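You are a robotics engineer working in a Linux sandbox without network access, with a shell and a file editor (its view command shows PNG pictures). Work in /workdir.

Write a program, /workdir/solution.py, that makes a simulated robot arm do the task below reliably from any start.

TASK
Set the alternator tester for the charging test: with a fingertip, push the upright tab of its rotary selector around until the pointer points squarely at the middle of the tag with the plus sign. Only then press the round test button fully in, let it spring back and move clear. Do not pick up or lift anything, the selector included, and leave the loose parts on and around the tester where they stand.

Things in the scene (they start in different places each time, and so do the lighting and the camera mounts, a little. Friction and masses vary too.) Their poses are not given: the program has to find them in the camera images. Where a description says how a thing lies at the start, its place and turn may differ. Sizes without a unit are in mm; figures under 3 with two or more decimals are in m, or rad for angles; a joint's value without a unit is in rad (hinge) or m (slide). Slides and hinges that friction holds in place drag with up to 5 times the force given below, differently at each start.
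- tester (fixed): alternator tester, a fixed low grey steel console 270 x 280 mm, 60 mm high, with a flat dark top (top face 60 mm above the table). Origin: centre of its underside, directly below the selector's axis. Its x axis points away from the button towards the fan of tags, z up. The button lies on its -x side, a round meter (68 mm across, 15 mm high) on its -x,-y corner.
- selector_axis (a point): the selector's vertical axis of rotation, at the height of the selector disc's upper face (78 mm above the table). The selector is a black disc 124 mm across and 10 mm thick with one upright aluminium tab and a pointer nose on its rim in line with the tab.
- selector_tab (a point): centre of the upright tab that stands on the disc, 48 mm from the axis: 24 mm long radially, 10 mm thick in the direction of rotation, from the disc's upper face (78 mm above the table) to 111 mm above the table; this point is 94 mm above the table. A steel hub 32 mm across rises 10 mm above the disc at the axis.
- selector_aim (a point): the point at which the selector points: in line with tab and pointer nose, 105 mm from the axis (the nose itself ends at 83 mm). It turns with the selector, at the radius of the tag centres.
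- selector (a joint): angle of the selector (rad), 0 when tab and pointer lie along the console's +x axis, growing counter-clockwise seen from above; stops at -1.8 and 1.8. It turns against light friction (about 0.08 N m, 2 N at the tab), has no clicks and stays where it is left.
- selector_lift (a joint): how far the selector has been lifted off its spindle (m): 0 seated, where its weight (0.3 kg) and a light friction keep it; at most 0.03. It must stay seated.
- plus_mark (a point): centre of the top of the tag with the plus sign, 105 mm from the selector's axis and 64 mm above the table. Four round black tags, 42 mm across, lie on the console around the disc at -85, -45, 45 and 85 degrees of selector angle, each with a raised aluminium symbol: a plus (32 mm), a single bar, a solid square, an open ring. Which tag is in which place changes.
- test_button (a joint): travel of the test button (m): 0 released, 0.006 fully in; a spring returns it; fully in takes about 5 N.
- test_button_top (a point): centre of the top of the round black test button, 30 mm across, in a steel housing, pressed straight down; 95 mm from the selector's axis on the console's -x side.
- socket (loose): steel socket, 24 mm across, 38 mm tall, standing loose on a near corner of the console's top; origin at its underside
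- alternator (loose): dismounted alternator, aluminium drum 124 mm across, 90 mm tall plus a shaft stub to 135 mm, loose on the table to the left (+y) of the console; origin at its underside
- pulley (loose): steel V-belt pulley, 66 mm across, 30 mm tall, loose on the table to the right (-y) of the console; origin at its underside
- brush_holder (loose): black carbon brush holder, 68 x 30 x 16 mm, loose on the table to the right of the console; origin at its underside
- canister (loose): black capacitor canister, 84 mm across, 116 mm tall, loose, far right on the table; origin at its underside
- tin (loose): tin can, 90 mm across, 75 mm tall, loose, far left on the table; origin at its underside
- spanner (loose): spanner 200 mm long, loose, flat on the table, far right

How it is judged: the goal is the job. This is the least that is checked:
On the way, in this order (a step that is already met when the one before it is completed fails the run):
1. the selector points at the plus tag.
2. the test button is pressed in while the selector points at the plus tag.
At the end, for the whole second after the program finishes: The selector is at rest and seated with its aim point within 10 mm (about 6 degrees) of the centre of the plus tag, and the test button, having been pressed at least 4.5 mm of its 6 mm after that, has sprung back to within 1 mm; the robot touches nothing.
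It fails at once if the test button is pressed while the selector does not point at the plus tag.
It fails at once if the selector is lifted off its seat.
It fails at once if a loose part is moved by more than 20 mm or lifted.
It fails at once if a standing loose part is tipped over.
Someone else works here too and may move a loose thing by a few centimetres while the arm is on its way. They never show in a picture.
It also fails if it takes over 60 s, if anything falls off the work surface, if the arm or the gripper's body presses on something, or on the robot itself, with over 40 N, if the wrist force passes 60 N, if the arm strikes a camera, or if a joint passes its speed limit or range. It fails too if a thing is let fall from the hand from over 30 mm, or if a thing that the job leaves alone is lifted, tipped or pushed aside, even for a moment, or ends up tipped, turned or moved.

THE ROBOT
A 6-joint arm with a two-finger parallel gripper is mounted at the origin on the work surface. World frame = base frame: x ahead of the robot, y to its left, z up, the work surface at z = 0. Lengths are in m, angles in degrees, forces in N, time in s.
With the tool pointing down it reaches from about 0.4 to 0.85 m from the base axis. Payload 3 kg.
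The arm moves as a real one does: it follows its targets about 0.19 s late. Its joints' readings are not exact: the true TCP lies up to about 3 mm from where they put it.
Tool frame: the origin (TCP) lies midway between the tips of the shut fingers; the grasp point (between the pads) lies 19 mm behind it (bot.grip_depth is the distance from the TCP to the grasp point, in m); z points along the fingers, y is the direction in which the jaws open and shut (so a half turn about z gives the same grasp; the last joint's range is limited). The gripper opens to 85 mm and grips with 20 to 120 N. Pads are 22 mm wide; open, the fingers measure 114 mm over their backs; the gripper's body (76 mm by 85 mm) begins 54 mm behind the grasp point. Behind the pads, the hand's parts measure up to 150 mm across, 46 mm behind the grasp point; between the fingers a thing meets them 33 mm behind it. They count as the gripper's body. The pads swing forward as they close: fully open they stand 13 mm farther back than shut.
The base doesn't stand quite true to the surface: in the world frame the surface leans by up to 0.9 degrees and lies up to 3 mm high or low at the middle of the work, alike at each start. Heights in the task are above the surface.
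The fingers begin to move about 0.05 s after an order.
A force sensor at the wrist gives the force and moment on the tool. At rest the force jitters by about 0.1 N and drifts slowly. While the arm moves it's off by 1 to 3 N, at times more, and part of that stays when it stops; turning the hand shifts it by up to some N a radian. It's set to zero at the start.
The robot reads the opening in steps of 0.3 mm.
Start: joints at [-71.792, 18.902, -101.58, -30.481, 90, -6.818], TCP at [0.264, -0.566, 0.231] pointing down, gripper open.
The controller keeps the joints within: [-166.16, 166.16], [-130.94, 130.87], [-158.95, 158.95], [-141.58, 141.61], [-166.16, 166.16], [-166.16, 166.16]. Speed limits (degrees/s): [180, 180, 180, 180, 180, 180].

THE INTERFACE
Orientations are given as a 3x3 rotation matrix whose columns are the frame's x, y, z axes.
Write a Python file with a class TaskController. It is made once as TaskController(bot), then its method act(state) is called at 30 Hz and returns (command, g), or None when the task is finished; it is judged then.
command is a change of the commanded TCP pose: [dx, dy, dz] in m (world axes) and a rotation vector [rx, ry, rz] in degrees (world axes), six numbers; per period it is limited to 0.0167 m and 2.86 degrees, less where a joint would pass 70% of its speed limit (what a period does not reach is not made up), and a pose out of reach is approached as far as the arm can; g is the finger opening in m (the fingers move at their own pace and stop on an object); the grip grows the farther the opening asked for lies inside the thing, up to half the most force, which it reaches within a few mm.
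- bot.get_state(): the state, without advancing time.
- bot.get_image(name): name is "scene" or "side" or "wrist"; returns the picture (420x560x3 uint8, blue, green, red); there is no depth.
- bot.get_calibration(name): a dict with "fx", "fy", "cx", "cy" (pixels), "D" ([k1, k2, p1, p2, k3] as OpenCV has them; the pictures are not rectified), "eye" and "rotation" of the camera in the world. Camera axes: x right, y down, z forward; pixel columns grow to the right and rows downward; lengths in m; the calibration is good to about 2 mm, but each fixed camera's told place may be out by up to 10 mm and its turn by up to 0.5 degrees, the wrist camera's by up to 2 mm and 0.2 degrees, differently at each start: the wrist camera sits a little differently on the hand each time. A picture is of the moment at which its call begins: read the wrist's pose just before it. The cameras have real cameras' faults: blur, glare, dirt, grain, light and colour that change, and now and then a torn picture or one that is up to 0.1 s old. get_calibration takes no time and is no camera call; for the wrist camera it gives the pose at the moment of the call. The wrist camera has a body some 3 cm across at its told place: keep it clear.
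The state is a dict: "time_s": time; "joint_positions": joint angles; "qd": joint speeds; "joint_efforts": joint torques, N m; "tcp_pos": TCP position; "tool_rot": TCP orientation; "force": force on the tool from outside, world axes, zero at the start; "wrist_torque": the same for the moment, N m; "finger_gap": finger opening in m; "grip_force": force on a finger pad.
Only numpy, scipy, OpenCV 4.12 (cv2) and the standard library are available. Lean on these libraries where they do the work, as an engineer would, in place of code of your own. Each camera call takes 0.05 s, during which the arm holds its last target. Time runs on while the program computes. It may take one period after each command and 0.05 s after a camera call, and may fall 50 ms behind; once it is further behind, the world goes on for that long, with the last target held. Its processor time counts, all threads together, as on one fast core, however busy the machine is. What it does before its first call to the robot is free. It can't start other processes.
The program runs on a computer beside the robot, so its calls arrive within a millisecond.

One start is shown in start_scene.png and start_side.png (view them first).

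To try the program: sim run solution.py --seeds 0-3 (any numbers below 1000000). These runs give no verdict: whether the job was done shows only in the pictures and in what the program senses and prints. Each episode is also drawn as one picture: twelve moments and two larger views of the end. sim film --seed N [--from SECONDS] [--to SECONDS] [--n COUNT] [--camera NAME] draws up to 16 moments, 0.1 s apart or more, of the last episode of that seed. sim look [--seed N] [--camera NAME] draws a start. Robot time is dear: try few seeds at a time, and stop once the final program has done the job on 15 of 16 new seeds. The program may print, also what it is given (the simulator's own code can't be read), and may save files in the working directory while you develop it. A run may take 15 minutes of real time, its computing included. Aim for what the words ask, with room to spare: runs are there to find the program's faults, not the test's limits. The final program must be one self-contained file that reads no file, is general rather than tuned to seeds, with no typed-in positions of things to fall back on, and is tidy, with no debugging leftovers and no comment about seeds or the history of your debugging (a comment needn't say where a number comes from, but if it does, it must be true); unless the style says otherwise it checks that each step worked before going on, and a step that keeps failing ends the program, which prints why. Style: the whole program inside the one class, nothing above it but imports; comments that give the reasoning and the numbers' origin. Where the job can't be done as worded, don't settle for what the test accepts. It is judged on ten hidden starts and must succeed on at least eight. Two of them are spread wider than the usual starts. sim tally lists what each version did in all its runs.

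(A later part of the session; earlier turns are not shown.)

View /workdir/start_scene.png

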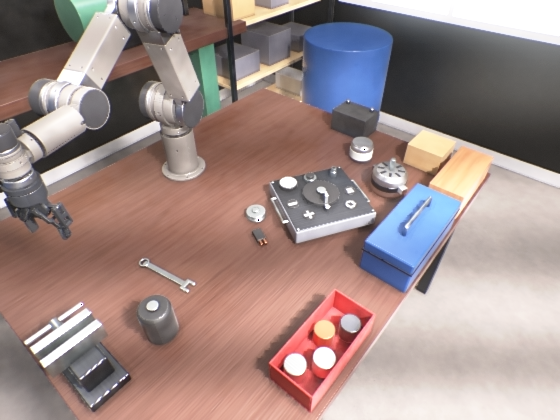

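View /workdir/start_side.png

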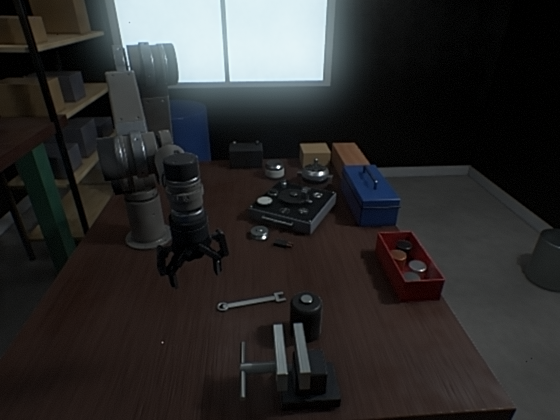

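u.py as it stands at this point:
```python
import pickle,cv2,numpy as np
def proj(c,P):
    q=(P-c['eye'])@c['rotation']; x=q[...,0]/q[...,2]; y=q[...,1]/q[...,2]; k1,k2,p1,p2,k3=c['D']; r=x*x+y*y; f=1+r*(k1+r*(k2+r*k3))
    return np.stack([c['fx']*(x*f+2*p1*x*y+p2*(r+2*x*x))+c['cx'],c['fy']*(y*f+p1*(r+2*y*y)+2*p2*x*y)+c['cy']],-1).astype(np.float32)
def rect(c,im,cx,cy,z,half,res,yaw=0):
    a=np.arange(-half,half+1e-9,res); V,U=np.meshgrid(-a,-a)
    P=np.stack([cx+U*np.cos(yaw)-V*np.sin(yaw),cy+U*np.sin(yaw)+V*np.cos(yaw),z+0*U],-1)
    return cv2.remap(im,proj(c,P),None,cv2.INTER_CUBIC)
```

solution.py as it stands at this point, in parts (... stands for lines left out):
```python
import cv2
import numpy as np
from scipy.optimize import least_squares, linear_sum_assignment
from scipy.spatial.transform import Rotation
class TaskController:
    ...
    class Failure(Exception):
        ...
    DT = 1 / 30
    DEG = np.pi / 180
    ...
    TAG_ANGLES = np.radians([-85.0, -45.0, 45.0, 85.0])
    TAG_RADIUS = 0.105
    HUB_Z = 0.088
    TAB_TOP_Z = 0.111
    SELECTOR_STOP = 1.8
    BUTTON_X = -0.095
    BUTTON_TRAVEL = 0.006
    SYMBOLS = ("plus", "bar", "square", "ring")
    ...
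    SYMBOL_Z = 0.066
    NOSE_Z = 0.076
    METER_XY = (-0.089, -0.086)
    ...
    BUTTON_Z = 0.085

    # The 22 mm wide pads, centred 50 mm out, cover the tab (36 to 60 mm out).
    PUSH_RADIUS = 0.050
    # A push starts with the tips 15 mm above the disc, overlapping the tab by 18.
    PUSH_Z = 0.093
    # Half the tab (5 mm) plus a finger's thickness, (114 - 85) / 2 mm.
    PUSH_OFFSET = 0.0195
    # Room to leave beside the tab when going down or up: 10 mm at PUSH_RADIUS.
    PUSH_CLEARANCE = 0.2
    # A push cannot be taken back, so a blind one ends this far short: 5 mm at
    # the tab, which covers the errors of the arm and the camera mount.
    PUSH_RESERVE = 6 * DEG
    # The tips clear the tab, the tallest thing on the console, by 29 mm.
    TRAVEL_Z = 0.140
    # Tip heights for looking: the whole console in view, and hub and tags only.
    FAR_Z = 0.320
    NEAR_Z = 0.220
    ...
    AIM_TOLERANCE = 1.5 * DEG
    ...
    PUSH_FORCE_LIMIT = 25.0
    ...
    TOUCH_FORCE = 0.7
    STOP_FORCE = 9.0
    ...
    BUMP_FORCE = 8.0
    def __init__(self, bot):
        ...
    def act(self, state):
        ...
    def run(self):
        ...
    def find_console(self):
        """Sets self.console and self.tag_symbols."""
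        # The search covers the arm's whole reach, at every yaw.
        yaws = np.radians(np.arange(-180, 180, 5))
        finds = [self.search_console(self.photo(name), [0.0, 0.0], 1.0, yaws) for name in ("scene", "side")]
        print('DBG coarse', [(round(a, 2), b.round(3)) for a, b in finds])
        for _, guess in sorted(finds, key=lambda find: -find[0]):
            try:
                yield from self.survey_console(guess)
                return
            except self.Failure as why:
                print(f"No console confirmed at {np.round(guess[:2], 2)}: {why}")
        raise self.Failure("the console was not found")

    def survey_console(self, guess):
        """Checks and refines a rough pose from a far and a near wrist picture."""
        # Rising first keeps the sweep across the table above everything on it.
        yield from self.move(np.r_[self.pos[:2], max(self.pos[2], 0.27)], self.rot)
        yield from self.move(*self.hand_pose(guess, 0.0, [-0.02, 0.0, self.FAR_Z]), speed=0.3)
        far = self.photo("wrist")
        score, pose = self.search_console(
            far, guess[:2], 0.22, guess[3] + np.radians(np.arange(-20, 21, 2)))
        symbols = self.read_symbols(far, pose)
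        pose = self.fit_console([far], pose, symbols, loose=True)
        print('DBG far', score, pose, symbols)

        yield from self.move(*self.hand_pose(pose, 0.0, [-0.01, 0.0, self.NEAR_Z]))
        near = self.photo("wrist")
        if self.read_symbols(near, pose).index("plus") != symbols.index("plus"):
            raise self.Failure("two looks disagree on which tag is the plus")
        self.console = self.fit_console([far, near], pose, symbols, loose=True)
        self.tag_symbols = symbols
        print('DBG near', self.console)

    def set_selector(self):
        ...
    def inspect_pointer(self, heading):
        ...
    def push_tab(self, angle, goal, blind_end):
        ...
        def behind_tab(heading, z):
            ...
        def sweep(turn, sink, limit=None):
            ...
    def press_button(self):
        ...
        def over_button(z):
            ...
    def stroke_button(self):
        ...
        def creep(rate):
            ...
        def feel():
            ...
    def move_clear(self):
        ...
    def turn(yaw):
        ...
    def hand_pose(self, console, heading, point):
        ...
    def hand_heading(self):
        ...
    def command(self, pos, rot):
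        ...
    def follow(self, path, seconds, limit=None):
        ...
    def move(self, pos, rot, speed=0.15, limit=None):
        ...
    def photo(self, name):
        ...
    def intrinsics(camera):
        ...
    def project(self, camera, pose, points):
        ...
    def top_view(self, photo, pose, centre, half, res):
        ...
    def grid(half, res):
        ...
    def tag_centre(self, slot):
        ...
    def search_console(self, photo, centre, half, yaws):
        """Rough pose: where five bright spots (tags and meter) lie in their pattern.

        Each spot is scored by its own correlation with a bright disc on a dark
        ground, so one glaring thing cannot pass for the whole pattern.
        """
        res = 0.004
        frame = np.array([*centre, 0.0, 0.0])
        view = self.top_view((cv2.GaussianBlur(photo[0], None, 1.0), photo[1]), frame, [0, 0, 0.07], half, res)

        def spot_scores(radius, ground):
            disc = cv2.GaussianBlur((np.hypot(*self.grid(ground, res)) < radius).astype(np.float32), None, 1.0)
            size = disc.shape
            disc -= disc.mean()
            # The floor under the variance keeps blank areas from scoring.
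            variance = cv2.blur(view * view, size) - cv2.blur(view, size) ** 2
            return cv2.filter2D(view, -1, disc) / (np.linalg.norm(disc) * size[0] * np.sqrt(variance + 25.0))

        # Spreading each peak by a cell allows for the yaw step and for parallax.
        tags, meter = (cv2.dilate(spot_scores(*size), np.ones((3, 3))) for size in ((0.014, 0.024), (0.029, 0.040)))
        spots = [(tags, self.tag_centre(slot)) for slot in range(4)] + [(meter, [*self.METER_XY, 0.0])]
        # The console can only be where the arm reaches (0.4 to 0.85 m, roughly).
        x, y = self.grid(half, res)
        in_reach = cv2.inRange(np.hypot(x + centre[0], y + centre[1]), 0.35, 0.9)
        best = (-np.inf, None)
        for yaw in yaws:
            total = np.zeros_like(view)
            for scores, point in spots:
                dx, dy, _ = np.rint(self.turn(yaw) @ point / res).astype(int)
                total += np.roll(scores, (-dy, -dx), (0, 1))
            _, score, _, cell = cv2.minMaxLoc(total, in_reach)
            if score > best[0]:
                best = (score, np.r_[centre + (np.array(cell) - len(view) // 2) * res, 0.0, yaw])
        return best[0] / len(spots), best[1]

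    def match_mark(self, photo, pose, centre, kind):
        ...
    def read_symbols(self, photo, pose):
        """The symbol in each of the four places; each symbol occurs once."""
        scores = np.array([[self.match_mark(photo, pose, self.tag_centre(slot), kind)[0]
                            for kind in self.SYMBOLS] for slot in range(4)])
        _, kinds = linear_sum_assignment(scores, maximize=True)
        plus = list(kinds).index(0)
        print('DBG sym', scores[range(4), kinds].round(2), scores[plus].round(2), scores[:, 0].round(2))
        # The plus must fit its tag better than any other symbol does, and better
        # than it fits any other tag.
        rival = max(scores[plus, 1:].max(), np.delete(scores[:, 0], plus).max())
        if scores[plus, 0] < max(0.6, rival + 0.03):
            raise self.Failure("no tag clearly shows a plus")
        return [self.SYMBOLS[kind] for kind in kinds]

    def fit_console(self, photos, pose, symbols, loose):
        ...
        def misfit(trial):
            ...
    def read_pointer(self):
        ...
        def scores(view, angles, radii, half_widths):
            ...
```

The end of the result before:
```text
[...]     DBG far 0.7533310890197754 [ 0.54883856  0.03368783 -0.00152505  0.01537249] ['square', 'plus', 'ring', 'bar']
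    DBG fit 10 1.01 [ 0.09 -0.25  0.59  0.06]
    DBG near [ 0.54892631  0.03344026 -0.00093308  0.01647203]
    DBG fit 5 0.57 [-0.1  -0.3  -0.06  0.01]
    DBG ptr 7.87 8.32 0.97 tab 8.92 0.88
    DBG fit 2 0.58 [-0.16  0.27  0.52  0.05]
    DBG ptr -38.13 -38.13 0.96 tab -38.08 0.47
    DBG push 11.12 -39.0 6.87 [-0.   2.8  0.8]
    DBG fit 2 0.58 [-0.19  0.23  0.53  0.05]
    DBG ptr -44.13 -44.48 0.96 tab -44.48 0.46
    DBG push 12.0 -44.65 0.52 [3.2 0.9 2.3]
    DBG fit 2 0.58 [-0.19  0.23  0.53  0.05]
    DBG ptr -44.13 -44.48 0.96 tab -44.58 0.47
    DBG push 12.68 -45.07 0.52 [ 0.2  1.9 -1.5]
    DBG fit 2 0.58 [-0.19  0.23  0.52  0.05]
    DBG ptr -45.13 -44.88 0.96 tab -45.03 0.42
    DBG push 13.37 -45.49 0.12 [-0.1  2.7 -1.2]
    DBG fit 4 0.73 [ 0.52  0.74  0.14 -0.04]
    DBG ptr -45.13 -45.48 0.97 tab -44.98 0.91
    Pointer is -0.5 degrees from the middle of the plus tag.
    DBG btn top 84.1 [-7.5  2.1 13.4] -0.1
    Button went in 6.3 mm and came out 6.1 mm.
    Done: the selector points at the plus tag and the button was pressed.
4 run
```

```bash
cd /workdir; sim film --seed 1 --from 8 --to 16.5 --n 12 --camera wrist; python3 -c "
import cv2,numpy as np
cv2.imwrite('m.png',np.hstack([cv2.resize(cv2.imread(f'pics/look_{i}.png')[120:300,220:420],None,fx=3,fy=3,interpolation=2) for i in (13,21,30)]))"; cp $(ls -t pics/*|head -1) m2.png
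```

View /workdir/m.png

View /workdir/m2.png

```text
picture: /workdir/pics/part_0_1.png
```

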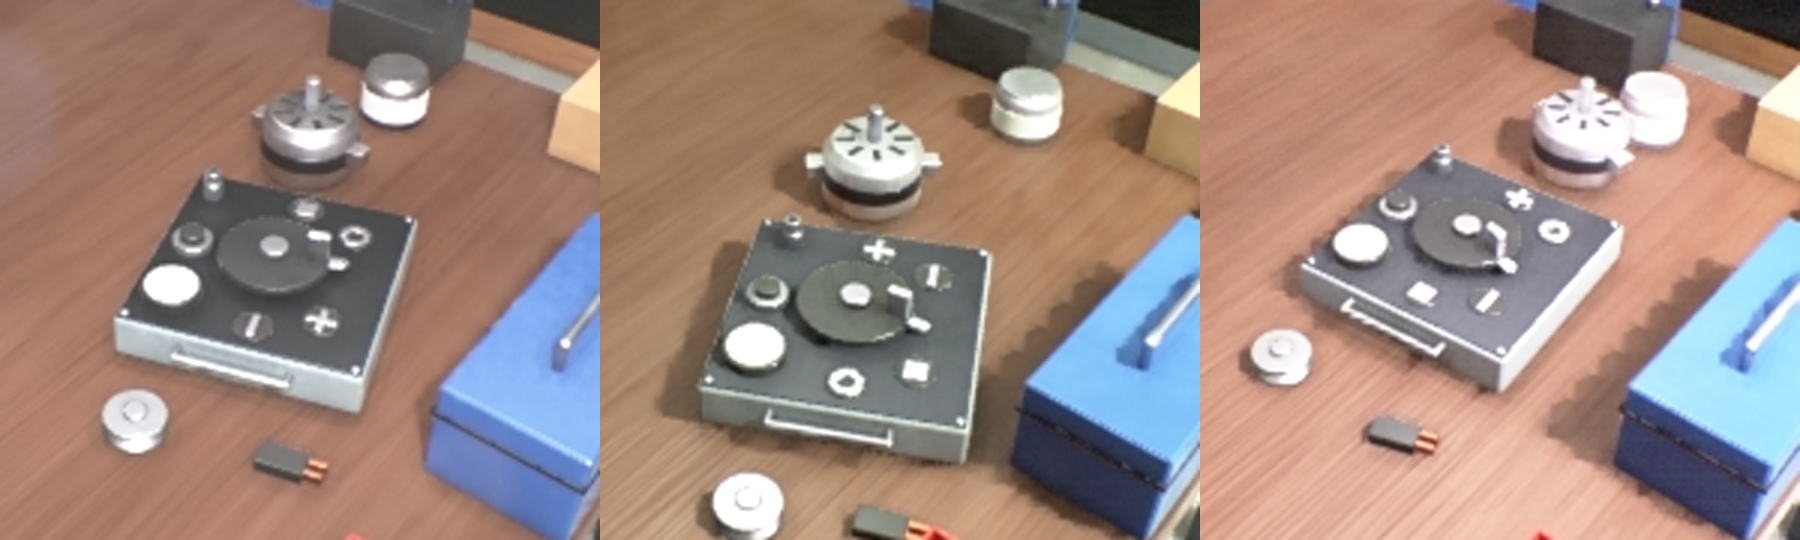

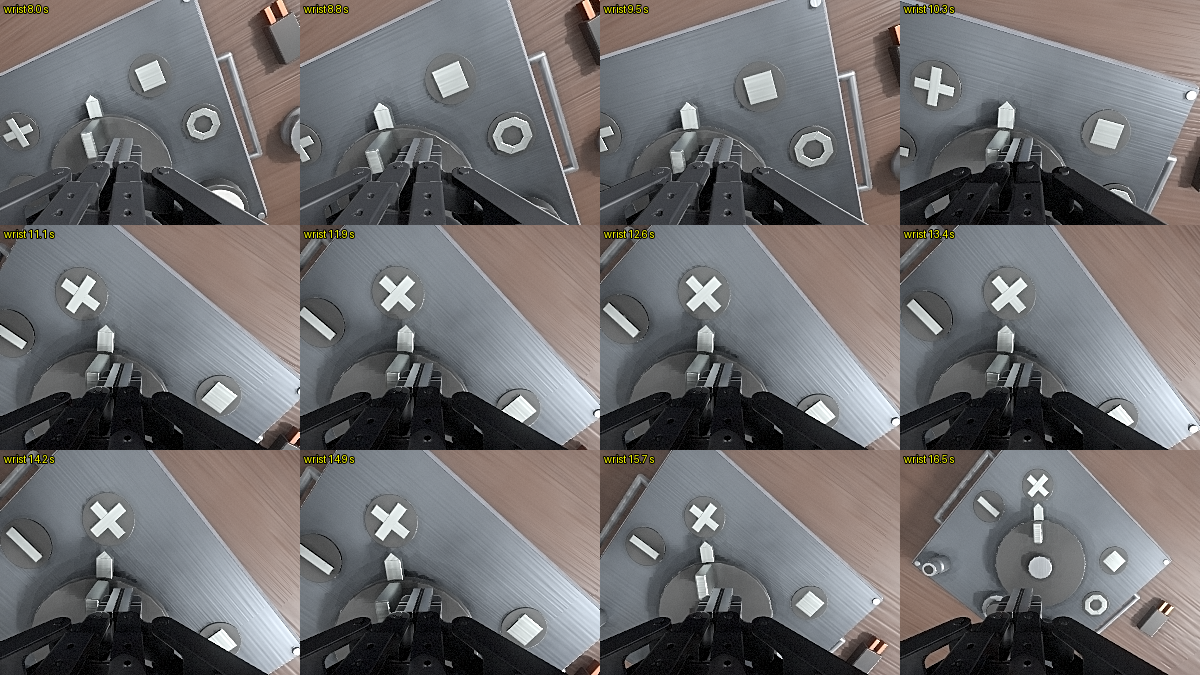

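```bash
cd /workdir; cp solution.py dbg_version.py; cat > ed.py <<'E'
s=open('solution.py').read()
s=''.join(l for l in s.splitlines(True) if 'DBG' not in l)
def rep(a,b):
    global s
    assert s.count(a)==1,a
    s=s.replace(a,b)
rep('''    # Room to leave beside the tab when going down or up: 10 mm at PUSH_RADIUS.
    PUSH_CLEARANCE = 0.2
''','''    # Room to leave beside the tab when going down or up: 13 mm at PUSH_RADIUS,
    # since the fingers give by some 5 mm against a stiff selector.
    PUSH_CLEARANCE = 0.26
''')
rep('''        for _, guess in sorted(finds, key=lambda find: -find[0]):
            try:
                yield from self.survey_console(guess)
''','''        finds.sort(key=lambda find: -find[0])
        # The second try also looks from further aside, to dodge glare or lens dirt.
        for (_, guess), aside in zip(finds, (0.0, 0.05)):
            try:
                yield from self.survey_console(guess, aside)
''')
rep("def survey_console(self, guess):","def survey_console(self, guess, aside):")
rep("[-0.02, 0.0, self.FAR_Z]","[-0.02, aside, self.FAR_Z]")
rep("[-0.01, 0.0, self.NEAR_Z]","[-0.01, aside, self.NEAR_Z]")
rep("score, pose = self.search_console(\n            far,","_, pose = self.search_console(far,")
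rep('''"""Rough pose: where five''','''"""Score and rough pose: where five''')
rep("kind] for kind in kinds]","kind] for kind in kinds]")
rep("        plus = list(kinds).index(0)\n","        plus = list(kinds).index(0)  # column 0 holds the scores for the plus\n")
open('solution.py','w').write(s)
E
python3 ed.py; cat > off3.py <<'E'
from u import *
import solution,glob
T=solution.TaskController; t=T.__new__(T); rng=np.random.default_rng(0)
Y,X=np.mgrid[:420,:560]
def degrade(g):
    g=cv2.GaussianBlur(g,None,rng.uniform(.5,2.2))*rng.uniform(.3,1.4)
    for _ in range(3):
        w=np.exp(-((X-rng.uniform(100,460))**2+(Y-rng.uniform(0,250))**2)/2/rng.uniform(10,50)**2)*rng.uniform(.3,.85)
        g=g*(1-w)+w*rng.choice([30,255])
    return np.clip(g+rng.normal(0,8,g.shape),0,255).astype(np.float32)
errs=[];fail=0;n=0;sy_ok=sy_fail=sy_bad=0
for f in sorted(glob.glob('data/s_*')):
    name,g,c,con,sy=pickle.load(open(f,'rb'))
    if con is None: continue
    g=g.astype(np.float32); t.console=con;t.tag_symbols=sy
    t.photo=lambda n:(g,c); a=t.read_pointer()
    full=c['eye'][2]>.33 and abs(a)<.5
    for k in range(15):
        d=degrade(g); t.photo=lambda n:(d,c); n+=1
        try: errs.append(np.degrees(t.read_pointer()-a))
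        except T.Failure: fail+=1
        if full:
            try:
                _,p=t.search_console((d,c),con[:2]+.01,.22,con[3]+np.radians(np.arange(-20,21,2)))
                ok=t.read_symbols((d,c),p).index('plus')==sy.index('plus'); sy_ok+=ok; sy_bad+=not ok
            except T.Failure: sy_fail+=1
e=np.abs(errs); print(n,fail,np.percentile(e,[50,95,99,100]),sy_ok,sy_fail,sy_bad)
E
python3 off3.py; cat solution.py
```

```text
465 11 [0.1    0.45   0.6735 4.05  ] 86 4 0
import cv2
import numpy as np
from scipy.optimize import least_squares, linear_sum_assignment
from scipy.spatial.transform import Rotation


class TaskController:
    """Turns the tester's selector to the plus tag, then presses the test button.

    1. A fixed camera finds the console roughly.
    2. The wrist camera fits the console's pose to the hub and the four tag
       symbols, tells which tag is the plus, and reads the pointer's angle.
    3. The shut fingers push the tab round, stop short, and close the rest of
       the gap in small steps that the wrist camera measures.
    4. Once a look from above confirms the pointer, the button is pressed down
       to its stop by feel, released, and the hand moves clear.

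    A console pose is [x, y, z, yaw] of its origin in the world. Lengths are in
    m and angles in rad. The job is a generator that yields one command a period.
    """

    class Failure(Exception):
        """A step did not work; the text says why."""

    DT = 1 / 30
    DEG = np.pi / 180

    # Console geometry from the task text (heights above the table).
    TAG_ANGLES = np.radians([-85.0, -45.0, 45.0, 85.0])
    TAG_RADIUS = 0.105
    HUB_Z = 0.088
    TAB_TOP_Z = 0.111
    SELECTOR_STOP = 1.8
    BUTTON_X = -0.095
    BUTTON_TRAVEL = 0.006
    SYMBOLS = ("plus", "bar", "square", "ring")
    # Console geometry measured in wrist pictures.
    SYMBOL_Z = 0.066
    NOSE_Z = 0.076
    METER_XY = (-0.089, -0.086)
    # Height of the button's top, measured by touch.
    BUTTON_Z = 0.085

    # The 22 mm wide pads, centred 50 mm out, cover the tab (36 to 60 mm out).
    PUSH_RADIUS = 0.050
    # A push starts with the tips 15 mm above the disc, overlapping the tab by 18.
    PUSH_Z = 0.093
    # Half the tab (5 mm) plus a finger's thickness, (114 - 85) / 2 mm.
    PUSH_OFFSET = 0.0195
    # Room to leave beside the tab when going down or up: 13 mm at PUSH_RADIUS,
    # since the fingers give by some 5 mm against a stiff selector.
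    PUSH_CLEARANCE = 0.26
    # A push cannot be taken back, so a blind one ends this far short: 5 mm at
    # the tab, which covers the errors of the arm and the camera mount.
    PUSH_RESERVE = 6 * DEG
    # The tips clear the tab, the tallest thing on the console, by 29 mm.
    TRAVEL_Z = 0.140
    # Tip heights for looking: the whole console in view, and hub and tags only.
    FAR_Z = 0.320
    NEAR_Z = 0.220
    # 1.5 degrees is under 3 mm at the tag, against the 10 mm allowed.
    AIM_TOLERANCE = 1.5 * DEG
    # The tab drags with 10 N at most.
    PUSH_FORCE_LIMIT = 25.0
    # The button's spring starts at about 1.2 N and ends under 5 N (measured),
    # so the first force means touch and the second means the hard stop.
    TOUCH_FORCE = 0.7
    STOP_FORCE = 9.0
    # Well above the 1 to 3 N that the sensor is off by while the arm moves.
    BUMP_FORCE = 8.0

    def __init__(self, bot):
        self.bot = bot
        self.state = bot.get_state()
        # Commands are increments, so the commanded pose is tracked here.
        self.pos = np.array(self.state["tcp_pos"], float)
        self.rot = np.array(self.state["tool_rot"], float)
        self.console = None
        self.tag_symbols = None
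        self.job = self.run()

    def act(self, state):
        self.state = state
        command = next(self.job, None)
        # The fingers stay shut throughout: together they are the fingertip.
        return None if command is None else (command, 0.0)

    # ---------------------------------------------------------------- the job

    def run(self):
        try:
            yield from self.find_console()
            yield from self.set_selector()
            yield from self.press_button()
            yield from self.move_clear()
            print("Done: the selector points at the plus tag and the button was pressed.")
        except self.Failure as why:
            print(f"Stopped: {why}")
            yield from self.move_clear()

    def find_console(self):
        """Sets self.console and self.tag_symbols."""
        # The search covers the arm's whole reach, at every yaw.
        yaws = np.radians(np.arange(-180, 180, 5))
        finds = [self.search_console(self.photo(name), [0.0, 0.0], 1.0, yaws) for name in ("scene", "side")]
        finds.sort(key=lambda find: -find[0])
        # The second try also looks from further aside, to dodge glare or lens dirt.
        for (_, guess), aside in zip(finds, (0.0, 0.05)):
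            try:
                yield from self.survey_console(guess, aside)
                return
            except self.Failure as why:
                print(f"No console confirmed at {np.round(guess[:2], 2)}: {why}")
        raise self.Failure("the console was not found")

    def survey_console(self, guess, aside):
        """Checks and refines a rough pose from a far and a near wrist picture."""
        # Rising first keeps the sweep across the table above everything on it.
        yield from self.move(np.r_[self.pos[:2], max(self.pos[2], 0.27)], self.rot)
        yield from self.move(*self.hand_pose(guess, 0.0, [-0.02, aside, self.FAR_Z]), speed=0.3)
        far = self.photo("wrist")
        _, pose = self.search_console(far, guess[:2], 0.22, guess[3] + np.radians(np.arange(-20, 21, 2)))
        symbols = self.read_symbols(far, pose)
        pose = self.fit_console([far], pose, symbols, loose=True)

        yield from self.move(*self.hand_pose(pose, 0.0, [-0.01, aside, self.NEAR_Z]))
        near = self.photo("wrist")
        if self.read_symbols(near, pose).index("plus") != symbols.index("plus"):
            raise self.Failure("two looks disagree on which tag is the plus")
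        self.console = self.fit_console([far, near], pose, symbols, loose=True)
        self.tag_symbols = symbols

    def set_selector(self):
        """Pushes the tab until a look with the hand clear confirms the aim."""
        goal = self.TAG_ANGLES[self.tag_symbols.index("plus")]
        angle = yield from self.inspect_pointer(0.0)
        last_way, last_heading = 0, None
        for _ in range(3):
            if abs(goal - angle) < self.AIM_TOLERANCE:
                break
            way = np.sign(goal - angle)
            if way == last_way and abs(goal - angle) < 2 * self.PUSH_RESERVE:
                # The last push showed where the finger meets the tab.
                blind_end = last_heading + goal - angle
            else:
                blind_end = goal - way * self.PUSH_RESERVE
            last_way, last_heading = way, (yield from self.push_tab(angle, goal, blind_end))
            angle = yield from self.inspect_pointer(goal)
        miss = (angle - goal) / self.DEG
        if abs(goal - angle) >= self.AIM_TOLERANCE:
            raise self.Failure(f"the pointer is still {miss:+.1f} degrees off the plus tag")
        print(f"Pointer is {miss:+.1f} degrees from the middle of the plus tag.")

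    def inspect_pointer(self, heading):
        """Reads the selector's angle from above, with the hand facing `heading`."""
        # The camera sits 18 mm to the hand's right, so the first stand puts it
        # over the line of that heading. The others dodge glare or lens dirt.
        for stand in ([0.005, 0.018], [-0.01, -0.02], [0.02, 0.05]):
            yield from self.move(*self.hand_pose(self.console, heading, [*stand, self.NEAR_Z]))
            try:
                return self.read_pointer()
            except self.Failure as why:
                print(f"Looking again: {why}")
        raise self.Failure("the pointer cannot be read")

    def push_tab(self, angle, goal, blind_end):
        """One push: down behind the tab, round to the goal, back off and up.

        The hand's heading goes to `blind_end` in one sweep and on from there by
        sight. Returns the farthest heading. The caller checks the outcome.
        """
        way = np.sign(goal - angle)

        def behind_tab(heading, z):
            # The hand turns with the selector, so the finger's back stays square
            # to the tab and the camera looks down on the nose.
            return self.hand_pose(self.console, heading, [self.PUSH_RADIUS, -way * self.PUSH_OFFSET, z])

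        def sweep(turn, sink, limit=None):
            heading, z = self.hand_heading(), self.pos[2] - self.console[2]
            seconds = max(0.3, abs(turn) / (30 * self.DEG))
            yield from self.follow(lambda u: behind_tab(heading + u * turn, z - u * sink), seconds, limit)

        start = angle - way * self.PUSH_CLEARANCE
        yield from self.move(*behind_tab(start, self.TRAVEL_Z))
        try:
            yield from self.move(*behind_tab(start, self.PUSH_Z), speed=0.04, limit=self.BUMP_FORCE)
        except self.Failure as why:
            print(f"No way down beside the tab: {why}")
            yield from self.move(*behind_tab(start, self.TRAVEL_Z))
            return start

        try:
            step = way * (blind_end - start)
            for _ in range(8):
                # Friction at the finger can outweigh the selector's 3 N. Sinking a
                # little (more steeply than the table leans) makes it act downwards.
                yield from sweep(way * step, 0.0003 + 0.002 * step, self.PUSH_FORCE_LIMIT)
                left = way * (goal - self.read_pointer())
                if left < 0.4 * self.DEG:
                    break
                if left > 25 * self.DEG:
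                    raise self.Failure("the tab is not following the finger")
                # Each step takes a little less than is left, so as not to overshoot.
                step = min(left - 0.1 * self.DEG, 0.75 * left + 0.5 * self.DEG)
        except self.Failure as why:
            print(f"Push broken off: {why}")

        # Rising while still pressed to the tab could drag the selector off its
        # seat, so the finger backs away first.
        farthest = self.hand_heading()
        yield from sweep(-way * self.PUSH_CLEARANCE, 0.0005)
        yield from self.move(*behind_tab(self.hand_heading(), self.TRAVEL_Z))
        return farthest

    def press_button(self):
        """Presses the button until a full stroke in and out has been felt."""
        def over_button(z):
            return self.hand_pose(self.console, 0.0, [self.BUTTON_X, 0.0, z])

        yield from self.move(*over_button(self.TRAVEL_Z + 0.02))
        for _ in range(2):
            # 8 mm above the button leaves room for the errors in height.
            yield from self.move(*over_button(self.BUTTON_Z + 0.008), speed=0.06, limit=self.BUMP_FORCE)
            went_in, came_out = yield from self.stroke_button()
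            print(f"Button went in {went_in * 1e3:.1f} mm and came out {came_out * 1e3:.1f} mm.")
            # Touch is felt to within about 1 mm, less well on the faster way out.
            if went_in > self.BUTTON_TRAVEL - 0.001 and came_out > self.BUTTON_TRAVEL - 0.0015:
                return
        raise self.Failure("the button did not go fully in and spring back")

    def stroke_button(self):
        """Down to the hard stop and up again; returns the sprung travel each way."""
        def creep(rate):
            return self.command(self.pos + [0.0, 0.0, rate * self.DT], self.rot)

        def feel():
            return self.state["tcp_pos"][2], self.state["force"][2] - zero

        # The sensor's offset changes with every move, so it is taken afresh.
        samples = []
        for _ in range(6):
            yield creep(0.0)
            samples.append(self.state["force"][2])
        zero = np.mean(samples)

        start = self.pos[2]
        z, force = feel()
        top = z
        while force < self.STOP_FORCE:
            if self.pos[2] < start - 0.022:
                raise self.Failure("no hard stop was felt where the button should be")
            if force < self.TOUCH_FORCE:
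                top = z
            # The stop takes some 20 N per mm (measured) and the arm trails its
            # target, so the second half of the stroke is slow.
            yield creep(-0.005 if top - z < self.BUTTON_TRAVEL / 2 else -0.0012)
            z, force = feel()
        for _ in range(8):
            yield creep(0.0)
        bottom = followed = feel()[0]

        # A button that springs back keeps pushing on the rising finger.
        while self.pos[2] < top + 0.003:
            yield creep(0.008)
            z, force = feel()
            if force > self.TOUCH_FORCE:
                followed = z
        return top - bottom, followed - bottom

    def move_clear(self):
        yield from self.move(np.r_[self.pos[:2], max(self.pos[2], self.NEAR_Z)], self.rot)

    # ----------------------------------------------------------------- motion

    @staticmethod
    def turn(yaw):
        return Rotation.from_euler("z", yaw).as_matrix()

    def hand_pose(self, console, heading, point):
        """Tool pointing down at `point`, given in console axes turned by `heading`.

        The tool's x axis, the side that carries the camera, faces that heading.
        """
        axes = self.turn(console[3] + heading)
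        return console[:3] + axes @ point, axes @ np.diag([1.0, -1.0, -1.0])

    def hand_heading(self):
        """The commanded heading of the hand relative to the console."""
        x_axis = self.turn(-self.console[3]) @ self.rot[:, 0]
        return np.arctan2(x_axis[1], x_axis[0])

    def command(self, pos, rot):
        twist = Rotation.from_matrix(rot @ self.rot.T).as_rotvec(degrees=True)
        step = np.r_[pos - self.pos, twist]
        self.pos, self.rot = pos, rot
        return step

    def follow(self, path, seconds, limit=None):
        """Runs along path(0..1) with an eased start and end, then comes to rest.

        With `limit`, a change of force beyond it halts the arm and fails the step.
        """
        zero = self.state["force"]
        count = int(np.ceil(seconds / self.DT))
        # The arm trails by 0.19 s: wait at least that long, and 1 s at most.
        for i in range(1, count + 31):
            u = min(i / count, 1.0)
            yield self.command(*path(u * u * (3 - 2 * u)))
            force = np.linalg.norm(self.state["force"] - zero)
            if limit is not None and force > limit:
                yield self.command(self.state["tcp_pos"], self.state["tool_rot"])
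                raise self.Failure(f"unexpected force of {force:.0f} N")
            if i > count + 6 and np.abs(self.state["qd"]).max() < 0.5:
                return

    def move(self, pos, rot, speed=0.15, limit=None):
        """Straight move through free space, checked on arrival."""
        for _ in range(2):
            pos0, rot0 = self.pos, self.rot
            twist = Rotation.from_matrix(rot @ rot0.T).as_rotvec()
            # Easing peaks at 1.5 times the mean rate: 50 deg/s stays under the
            # controller's 86 deg/s.
            seconds = max(0.2, np.linalg.norm(pos - pos0) / speed,
                          np.linalg.norm(twist) / (50 * self.DEG))
            yield from self.follow(
                lambda u: (pos0 + u * (pos - pos0), Rotation.from_rotvec(u * twist).as_matrix() @ rot0),
                seconds, limit)
            off = Rotation.from_matrix(rot @ self.state["tool_rot"].T).magnitude()
            if np.linalg.norm(self.state["tcp_pos"] - pos) < 0.003 and off < self.DEG:
                return
            # The controller dropped part of the motion: go on from where the arm is.
            self.pos, self.rot = self.state["tcp_pos"], self.state["tool_rot"]
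        raise self.Failure(f"the arm cannot reach {np.round(pos, 3)}")

    # ----------------------------------------------------------------- vision

    def photo(self, name):
        """Grey picture and calibration, arm at rest.

        The median of three pictures drops a torn or stale one and calms grain.
        """
        camera = self.bot.get_calibration(name)
        a, b, c = (cv2.cvtColor(self.bot.get_image(name), cv2.COLOR_BGR2GRAY) for _ in range(3))
        median = np.maximum(np.minimum(a, b), np.minimum(np.maximum(a, b), c))
        return median.astype(np.float32), camera

    @staticmethod
    def intrinsics(camera):
        return np.array([[camera["fx"], 0, camera["cx"]], [0, camera["fy"], camera["cy"]], [0, 0, 1]])

    def project(self, camera, pose, points):
        """Pixels of points given in console axes."""
        world = pose[:3] + np.atleast_2d(points) @ self.turn(pose[3]).T
        local = (world - camera["eye"]) @ camera["rotation"]
        pixels, _ = cv2.projectPoints(local, np.zeros(3), np.zeros(3), self.intrinsics(camera), camera["D"])
        return pixels[:, 0]

    def top_view(self, photo, pose, centre, half, res):
        """The level plane through `centre` (console axes), as if seen from above.

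        Columns run along console x and rows along y, `res` apart, out to `half`.
        """
        image, camera = photo
        n = round(half / res)
        axes = self.turn(pose[3])
        corner = pose[:3] + axes @ (np.asarray(centre) - [n * res, n * res, 0])
        to_camera = camera["rotation"].T @ np.c_[axes[:, :2] * res, corner - camera["eye"]]
        maps = cv2.initUndistortRectifyMap(self.intrinsics(camera), camera["D"], np.linalg.inv(to_camera),
                                           np.eye(3), (2 * n + 1, 2 * n + 1), cv2.CV_32FC1)
        return cv2.remap(image, *maps, cv2.INTER_LINEAR, borderMode=cv2.BORDER_REPLICATE)

    @staticmethod
    def grid(half, res):
        n = round(half / res)
        return np.meshgrid(*[np.arange(-n, n + 1) * res] * 2)

    def tag_centre(self, slot):
        return self.turn(self.TAG_ANGLES[slot]) @ [self.TAG_RADIUS, 0.0, self.SYMBOL_Z]

    def search_console(self, photo, centre, half, yaws):
        """Score and rough pose: where five bright spots (tags and meter) lie in their pattern.

        Each spot is scored by its own correlation with a bright disc on a dark
        ground, so one glaring thing cannot pass for the whole pattern.
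        """
        res = 0.004
        frame = np.array([*centre, 0.0, 0.0])
        view = self.top_view((cv2.GaussianBlur(photo[0], None, 1.0), photo[1]), frame, [0, 0, 0.07], half, res)

        def spot_scores(radius, ground):
            disc = cv2.GaussianBlur((np.hypot(*self.grid(ground, res)) < radius).astype(np.float32), None, 1.0)
            size = disc.shape
            disc -= disc.mean()
            # The floor under the variance keeps blank areas from scoring.
            variance = cv2.blur(view * view, size) - cv2.blur(view, size) ** 2
            return cv2.filter2D(view, -1, disc) / (np.linalg.norm(disc) * size[0] * np.sqrt(variance + 25.0))

        # Spreading each peak by a cell allows for the yaw step and for parallax.
        tags, meter = (cv2.dilate(spot_scores(*size), np.ones((3, 3))) for size in ((0.014, 0.024), (0.029, 0.040)))
        spots = [(tags, self.tag_centre(slot)) for slot in range(4)] + [(meter, [*self.METER_XY, 0.0])]
        # The console can only be where the arm reaches (0.4 to 0.85 m, roughly).
        x, y = self.grid(half, res)
        in_reach = cv2.inRange(np.hypot(x + centre[0], y + centre[1]), 0.35, 0.9)
        best = (-np.inf, None)
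        for yaw in yaws:
            total = np.zeros_like(view)
            for scores, point in spots:
                dx, dy, _ = np.rint(self.turn(yaw) @ point / res).astype(int)
                total += np.roll(scores, (-dy, -dx), (0, 1))
            _, score, _, cell = cv2.minMaxLoc(total, in_reach)
            if score > best[0]:
                best = (score, np.r_[centre + (np.array(cell) - len(view) // 2) * res, 0.0, yaw])
        return best[0] / len(spots), best[1]

    def match_mark(self, photo, pose, centre, kind):
        """Best match of a bright mark near `centre`: its score and console-axes place."""
        res, reach = 0.0005, 0.012
        half = 0.020
        x, y = np.abs(self.grid(half, res))
        r = np.hypot(x, y)
        # Sizes are from the task (plus, hub) or were measured in wrist pictures.
        # The symbols stand square to the console, whichever place they are in.
        bar = (x <= 0.004) & (y <= 0.016)
        shape = {"plus": bar | bar.T, "bar": bar, "square": np.maximum(x, y) <= 0.0115,
                 "ring": (r > 0.0085) & (r < 0.017), "hub": r <= 0.016}[kind]
        template = cv2.GaussianBlur(shape.astype(np.float32), None, 1.5)
        view = self.top_view(photo, pose, centre, half + reach, res)
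        _, score, _, cell = cv2.minMaxLoc(cv2.matchTemplate(view, template, cv2.TM_CCOEFF_NORMED))
        return score, centre + np.r_[np.array(cell) * res - reach, 0.0]

    def read_symbols(self, photo, pose):
        """The symbol in each of the four places; each symbol occurs once."""
        scores = np.array([[self.match_mark(photo, pose, self.tag_centre(slot), kind)[0]
                            for kind in self.SYMBOLS] for slot in range(4)])
        _, kinds = linear_sum_assignment(scores, maximize=True)
        plus = list(kinds).index(0)  # column 0 holds the scores for the plus
        # The plus must fit its tag better than any other symbol does, and better
        # than it fits any other tag.
        rival = max(scores[plus, 1:].max(), np.delete(scores[:, 0], plus).max())
        if scores[plus, 0] < max(0.6, rival + 0.03):
            raise self.Failure("no tag clearly shows a plus")
        return [self.SYMBOLS[kind] for kind in kinds]

    def fit_console(self, photos, pose, symbols, loose):
        """Fits the console's pose to the hub and symbols that are in plain view.

        With `loose` the starting pose is only a guess. Otherwise its height and
        yaw are trusted, and one mark is enough to take out the camera's shift.
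        """
        marks = [(self.tag_centre(slot), kind) for slot, kind in enumerate(symbols)]
        marks.append((np.array([0.0, 0.0, self.HUB_Z]), "hub"))
        seen = []
        for photo in photos:
            camera = photo[1]
            for centre, kind in marks:
                # The shut fingers reach up to row 250 of the wrist picture.
                outline = self.project(camera, pose, centre + 0.016 * np.r_[np.eye(3)[:2], -np.eye(3)[:2]])
                if outline.min() < 0 or np.any(outline.max(axis=0) > [560, 250]):
                    continue
                score, place = self.match_mark(photo, pose, centre, kind)
                if score > 0.65:
                    seen.append((camera, centre, self.project(camera, pose, place)[0]))
        if len(seen) < (4 if loose else 1):
            raise self.Failure("too few of the console's marks are in view")

        # How far each pose number may move for the cost of one pixel of misfit.
        slack = np.array([0.1, 0.1, 0.01, 1.0] if loose else [0.02, 0.02, 0.001, 0.005])

        def misfit(trial):
            pixels = [self.project(camera, trial, centre)[0] - pixel for camera, centre, pixel in seen]
            return np.concatenate(pixels + [(trial - pose) / slack])

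        fit = least_squares(misfit, pose, loss="soft_l1", x_scale=[1, 1, 3, 10])
        if np.median(np.abs(fit.fun[:-4])) > 2.0:
            raise self.Failure("the marks do not lie as the console's do")
        return fit.x

    def read_pointer(self):
        """The selector's angle, measured against the tags in the same picture."""
        photo = self.photo("wrist")
        pose = self.fit_console([photo], self.console, self.tag_symbols, loose=False)
        res, half = 0.0005, 0.09

        def scores(view, angles, radii, half_widths):
            """Correlation, at each angle, with a bright radial strip on a dark ground."""
            along, across = (a.ravel() for a in np.meshgrid(radii, np.arange(-22, 23) * res))
            strip = np.clip((np.interp(along, radii, half_widths) - np.abs(across)) / 0.001 + 0.5, 0, 1)
            strip -= strip.mean()
            points = (np.exp(1j * angles)[:, None] * (along + 1j * across) + half * (1 + 1j)) / res
            seen = cv2.remap(view, points.real.astype(np.float32), points.imag.astype(np.float32), cv2.INTER_LINEAR)
            seen -= seen.mean(axis=1, keepdims=True)
            return seen @ strip / (np.linalg.norm(strip) * np.linalg.norm(seen, axis=1) + 1e-6)

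        # The nose is 12 mm wide and tapers over its last 7 mm.
        radii = np.arange(0.065, 0.0825, 0.001)
        nose = (radii, np.interp(radii, [0.076, 0.083], [0.006, 0.0]))
        radii = np.arange(0.038, 0.0585, 0.002)
        tab = (radii, np.full(len(radii), 0.005))
        nose_view, tab_view = (self.top_view(photo, pose, [0, 0, z], half, res) for z in (self.NOSE_Z, self.TAB_TOP_Z))

        # Nose and tab together pick the place. The nose alone gives the fine
        # reading: it is flat, far from the axis and clear of the finger.
        angles = np.arange(-self.SELECTOR_STOP, self.SELECTOR_STOP + self.DEG, self.DEG)
        rough = angles[np.argmax(scores(nose_view, angles, *nose) + 0.5 * scores(tab_view, angles, *tab))]
        angles = rough + np.radians(np.arange(-3, 3, 0.05))
        fine = scores(nose_view, angles, *nose)
        if fine.max() < 0.6:
            raise self.Failure("the pointer's nose is not clear in the picture")
        return angles[fine.argmax()]
```

```bash
cd /workdir; cp solution.py f1.py; cat >> f1.py <<'E'

Base=TaskController
class TaskController(Base):
    n=0
    def push_tab(self,a,g,b):
        self.n+=1; print('push',self.n,np.degrees([a,g,b]).round(1),self.state['time_s'])
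        return super().push_tab(a,g,g+np.sign(g-a)*0.15 if self.n==1 else b)
E
cp solution.py f2.py; cat >> f2.py <<'E'

Base=TaskController
class TaskController(Base):
    k=0
    def read_symbols(self,*a):
        self.k+=1
        if self.k==1: raise self.Failure('injected')
        return super().read_symbols(*a)
    def push_tab(self,a,g,b):
        print('push',np.degrees([a,g,b]).round(1),self.state['time_s']); return super().push_tab(a,g,b)
    def read_pointer(self):
        if self.pos[2]<0.12: raise self.Failure('injected')
        return super().read_pointer()
E
sim run f1.py --seeds 18; sim run f2.py --seeds 16
```

```text
seed 18: ran (37.58 s)
  peaks (forces smoothed over 0.04 s; joint_speed as a share of its limit): {'wrist_N': 15.06, 'joint_speed': 0.43}
  printed:
    push 1 [ 5.4 45.  39. ] 6.0333
    push 2 [47.2 45.  51. ] 14.7
    Pointer is -0.1 degrees from the middle of the plus tag.
    Button went in 6.3 mm and came out 6.1 mm.
    Done: the selector points at the plus tag and the button was pressed.
seed 18 drawn, picture: /workdir/pics/film_11_18.png
1 run
seed 16: ran (33.05 s)
  peaks (forces smoothed over 0.04 s; joint_speed as a share of its limit): {'wrist_N': 10.36, 'joint_speed': 0.29}
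  printed:
    No console confirmed at [0.6  0.05]: injected
    push [-3.8 85.  79. ] 7.35
    Push broken off: injected
    push [76.9 85.  87.1] 16.9667
    Push broken off: injected
    push [88.6 85.  91. ] 24.3167
    Push broken off: injected
    Stopped: the pointer is still +3.6 degrees off the plus tag
seed 16 drawn, picture: /workdir/pics/film_12_16.png
1 run
```

```bash
cd /workdir; sim film --seed 16 --from 9.5 --to 23 --n 16 --camera wrist; cp $(ls -t pics/*|head -1) m2.png
```

View /workdir/m2.png

```text
picture: /workdir/pics/part_1_16.png
```

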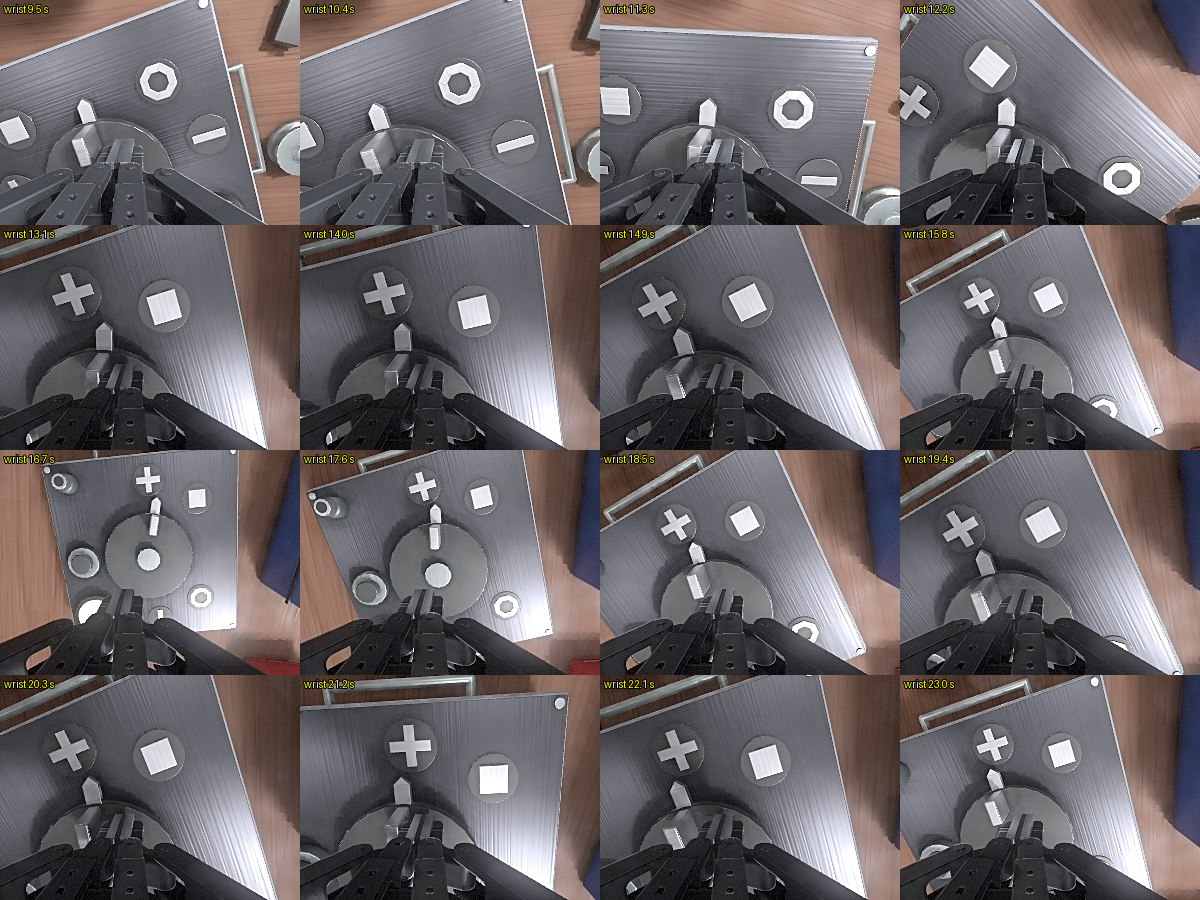

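```bash
cd /workdir; mkdir -p old; mv data/s_* old/; sim run dbg_version.py --seeds 16 | grep "ptr\|push\|Pointer\|seed\|Push"; python3 -c "
from u import *
import glob
R=[pickle.load(open(f,'rb')) for f in sorted(glob.glob('data/s_*'))+sorted(glob.glob('old/s_*'))]
im=[r[1][20:300,130:410] for r in R if r[0]=='wrist' and r[2]['eye'][2]<.27][:24]
im+=[im[0]*0]*(24-len(im))
cv2.imwrite('m.png',np.vstack([np.hstack(im[i:i+6]) for i in (0,6,12,18)]))"
```

View /workdir/m.png

```text
seed 16: ran (29.98 s)
    DBG ptr -4.13 -3.83 0.94 tab -3.13 0.95
    DBG ptr 77.87 77.47 0.94 tab 78.57 0.19
    DBG push 12.28 79.0 7.53 [7.2 3.4 6.6]
    DBG ptr 83.87 84.12 0.95 tab 85.22 0.19
    DBG push 13.2 85.15 0.88 [7.3 3.6 7.5]
    DBG ptr 84.87 85.02 0.94 tab 86.22 0.21
    DBG push 13.92 85.93 -0.02 [7.3 3.6 6.9]
    DBG ptr 84.87 84.77 0.92 tab 84.77 0.92
    Pointer is -0.2 degrees from the middle of the plus tag.
seed 16 drawn, picture: /workdir/pics/film_13_16.png
```

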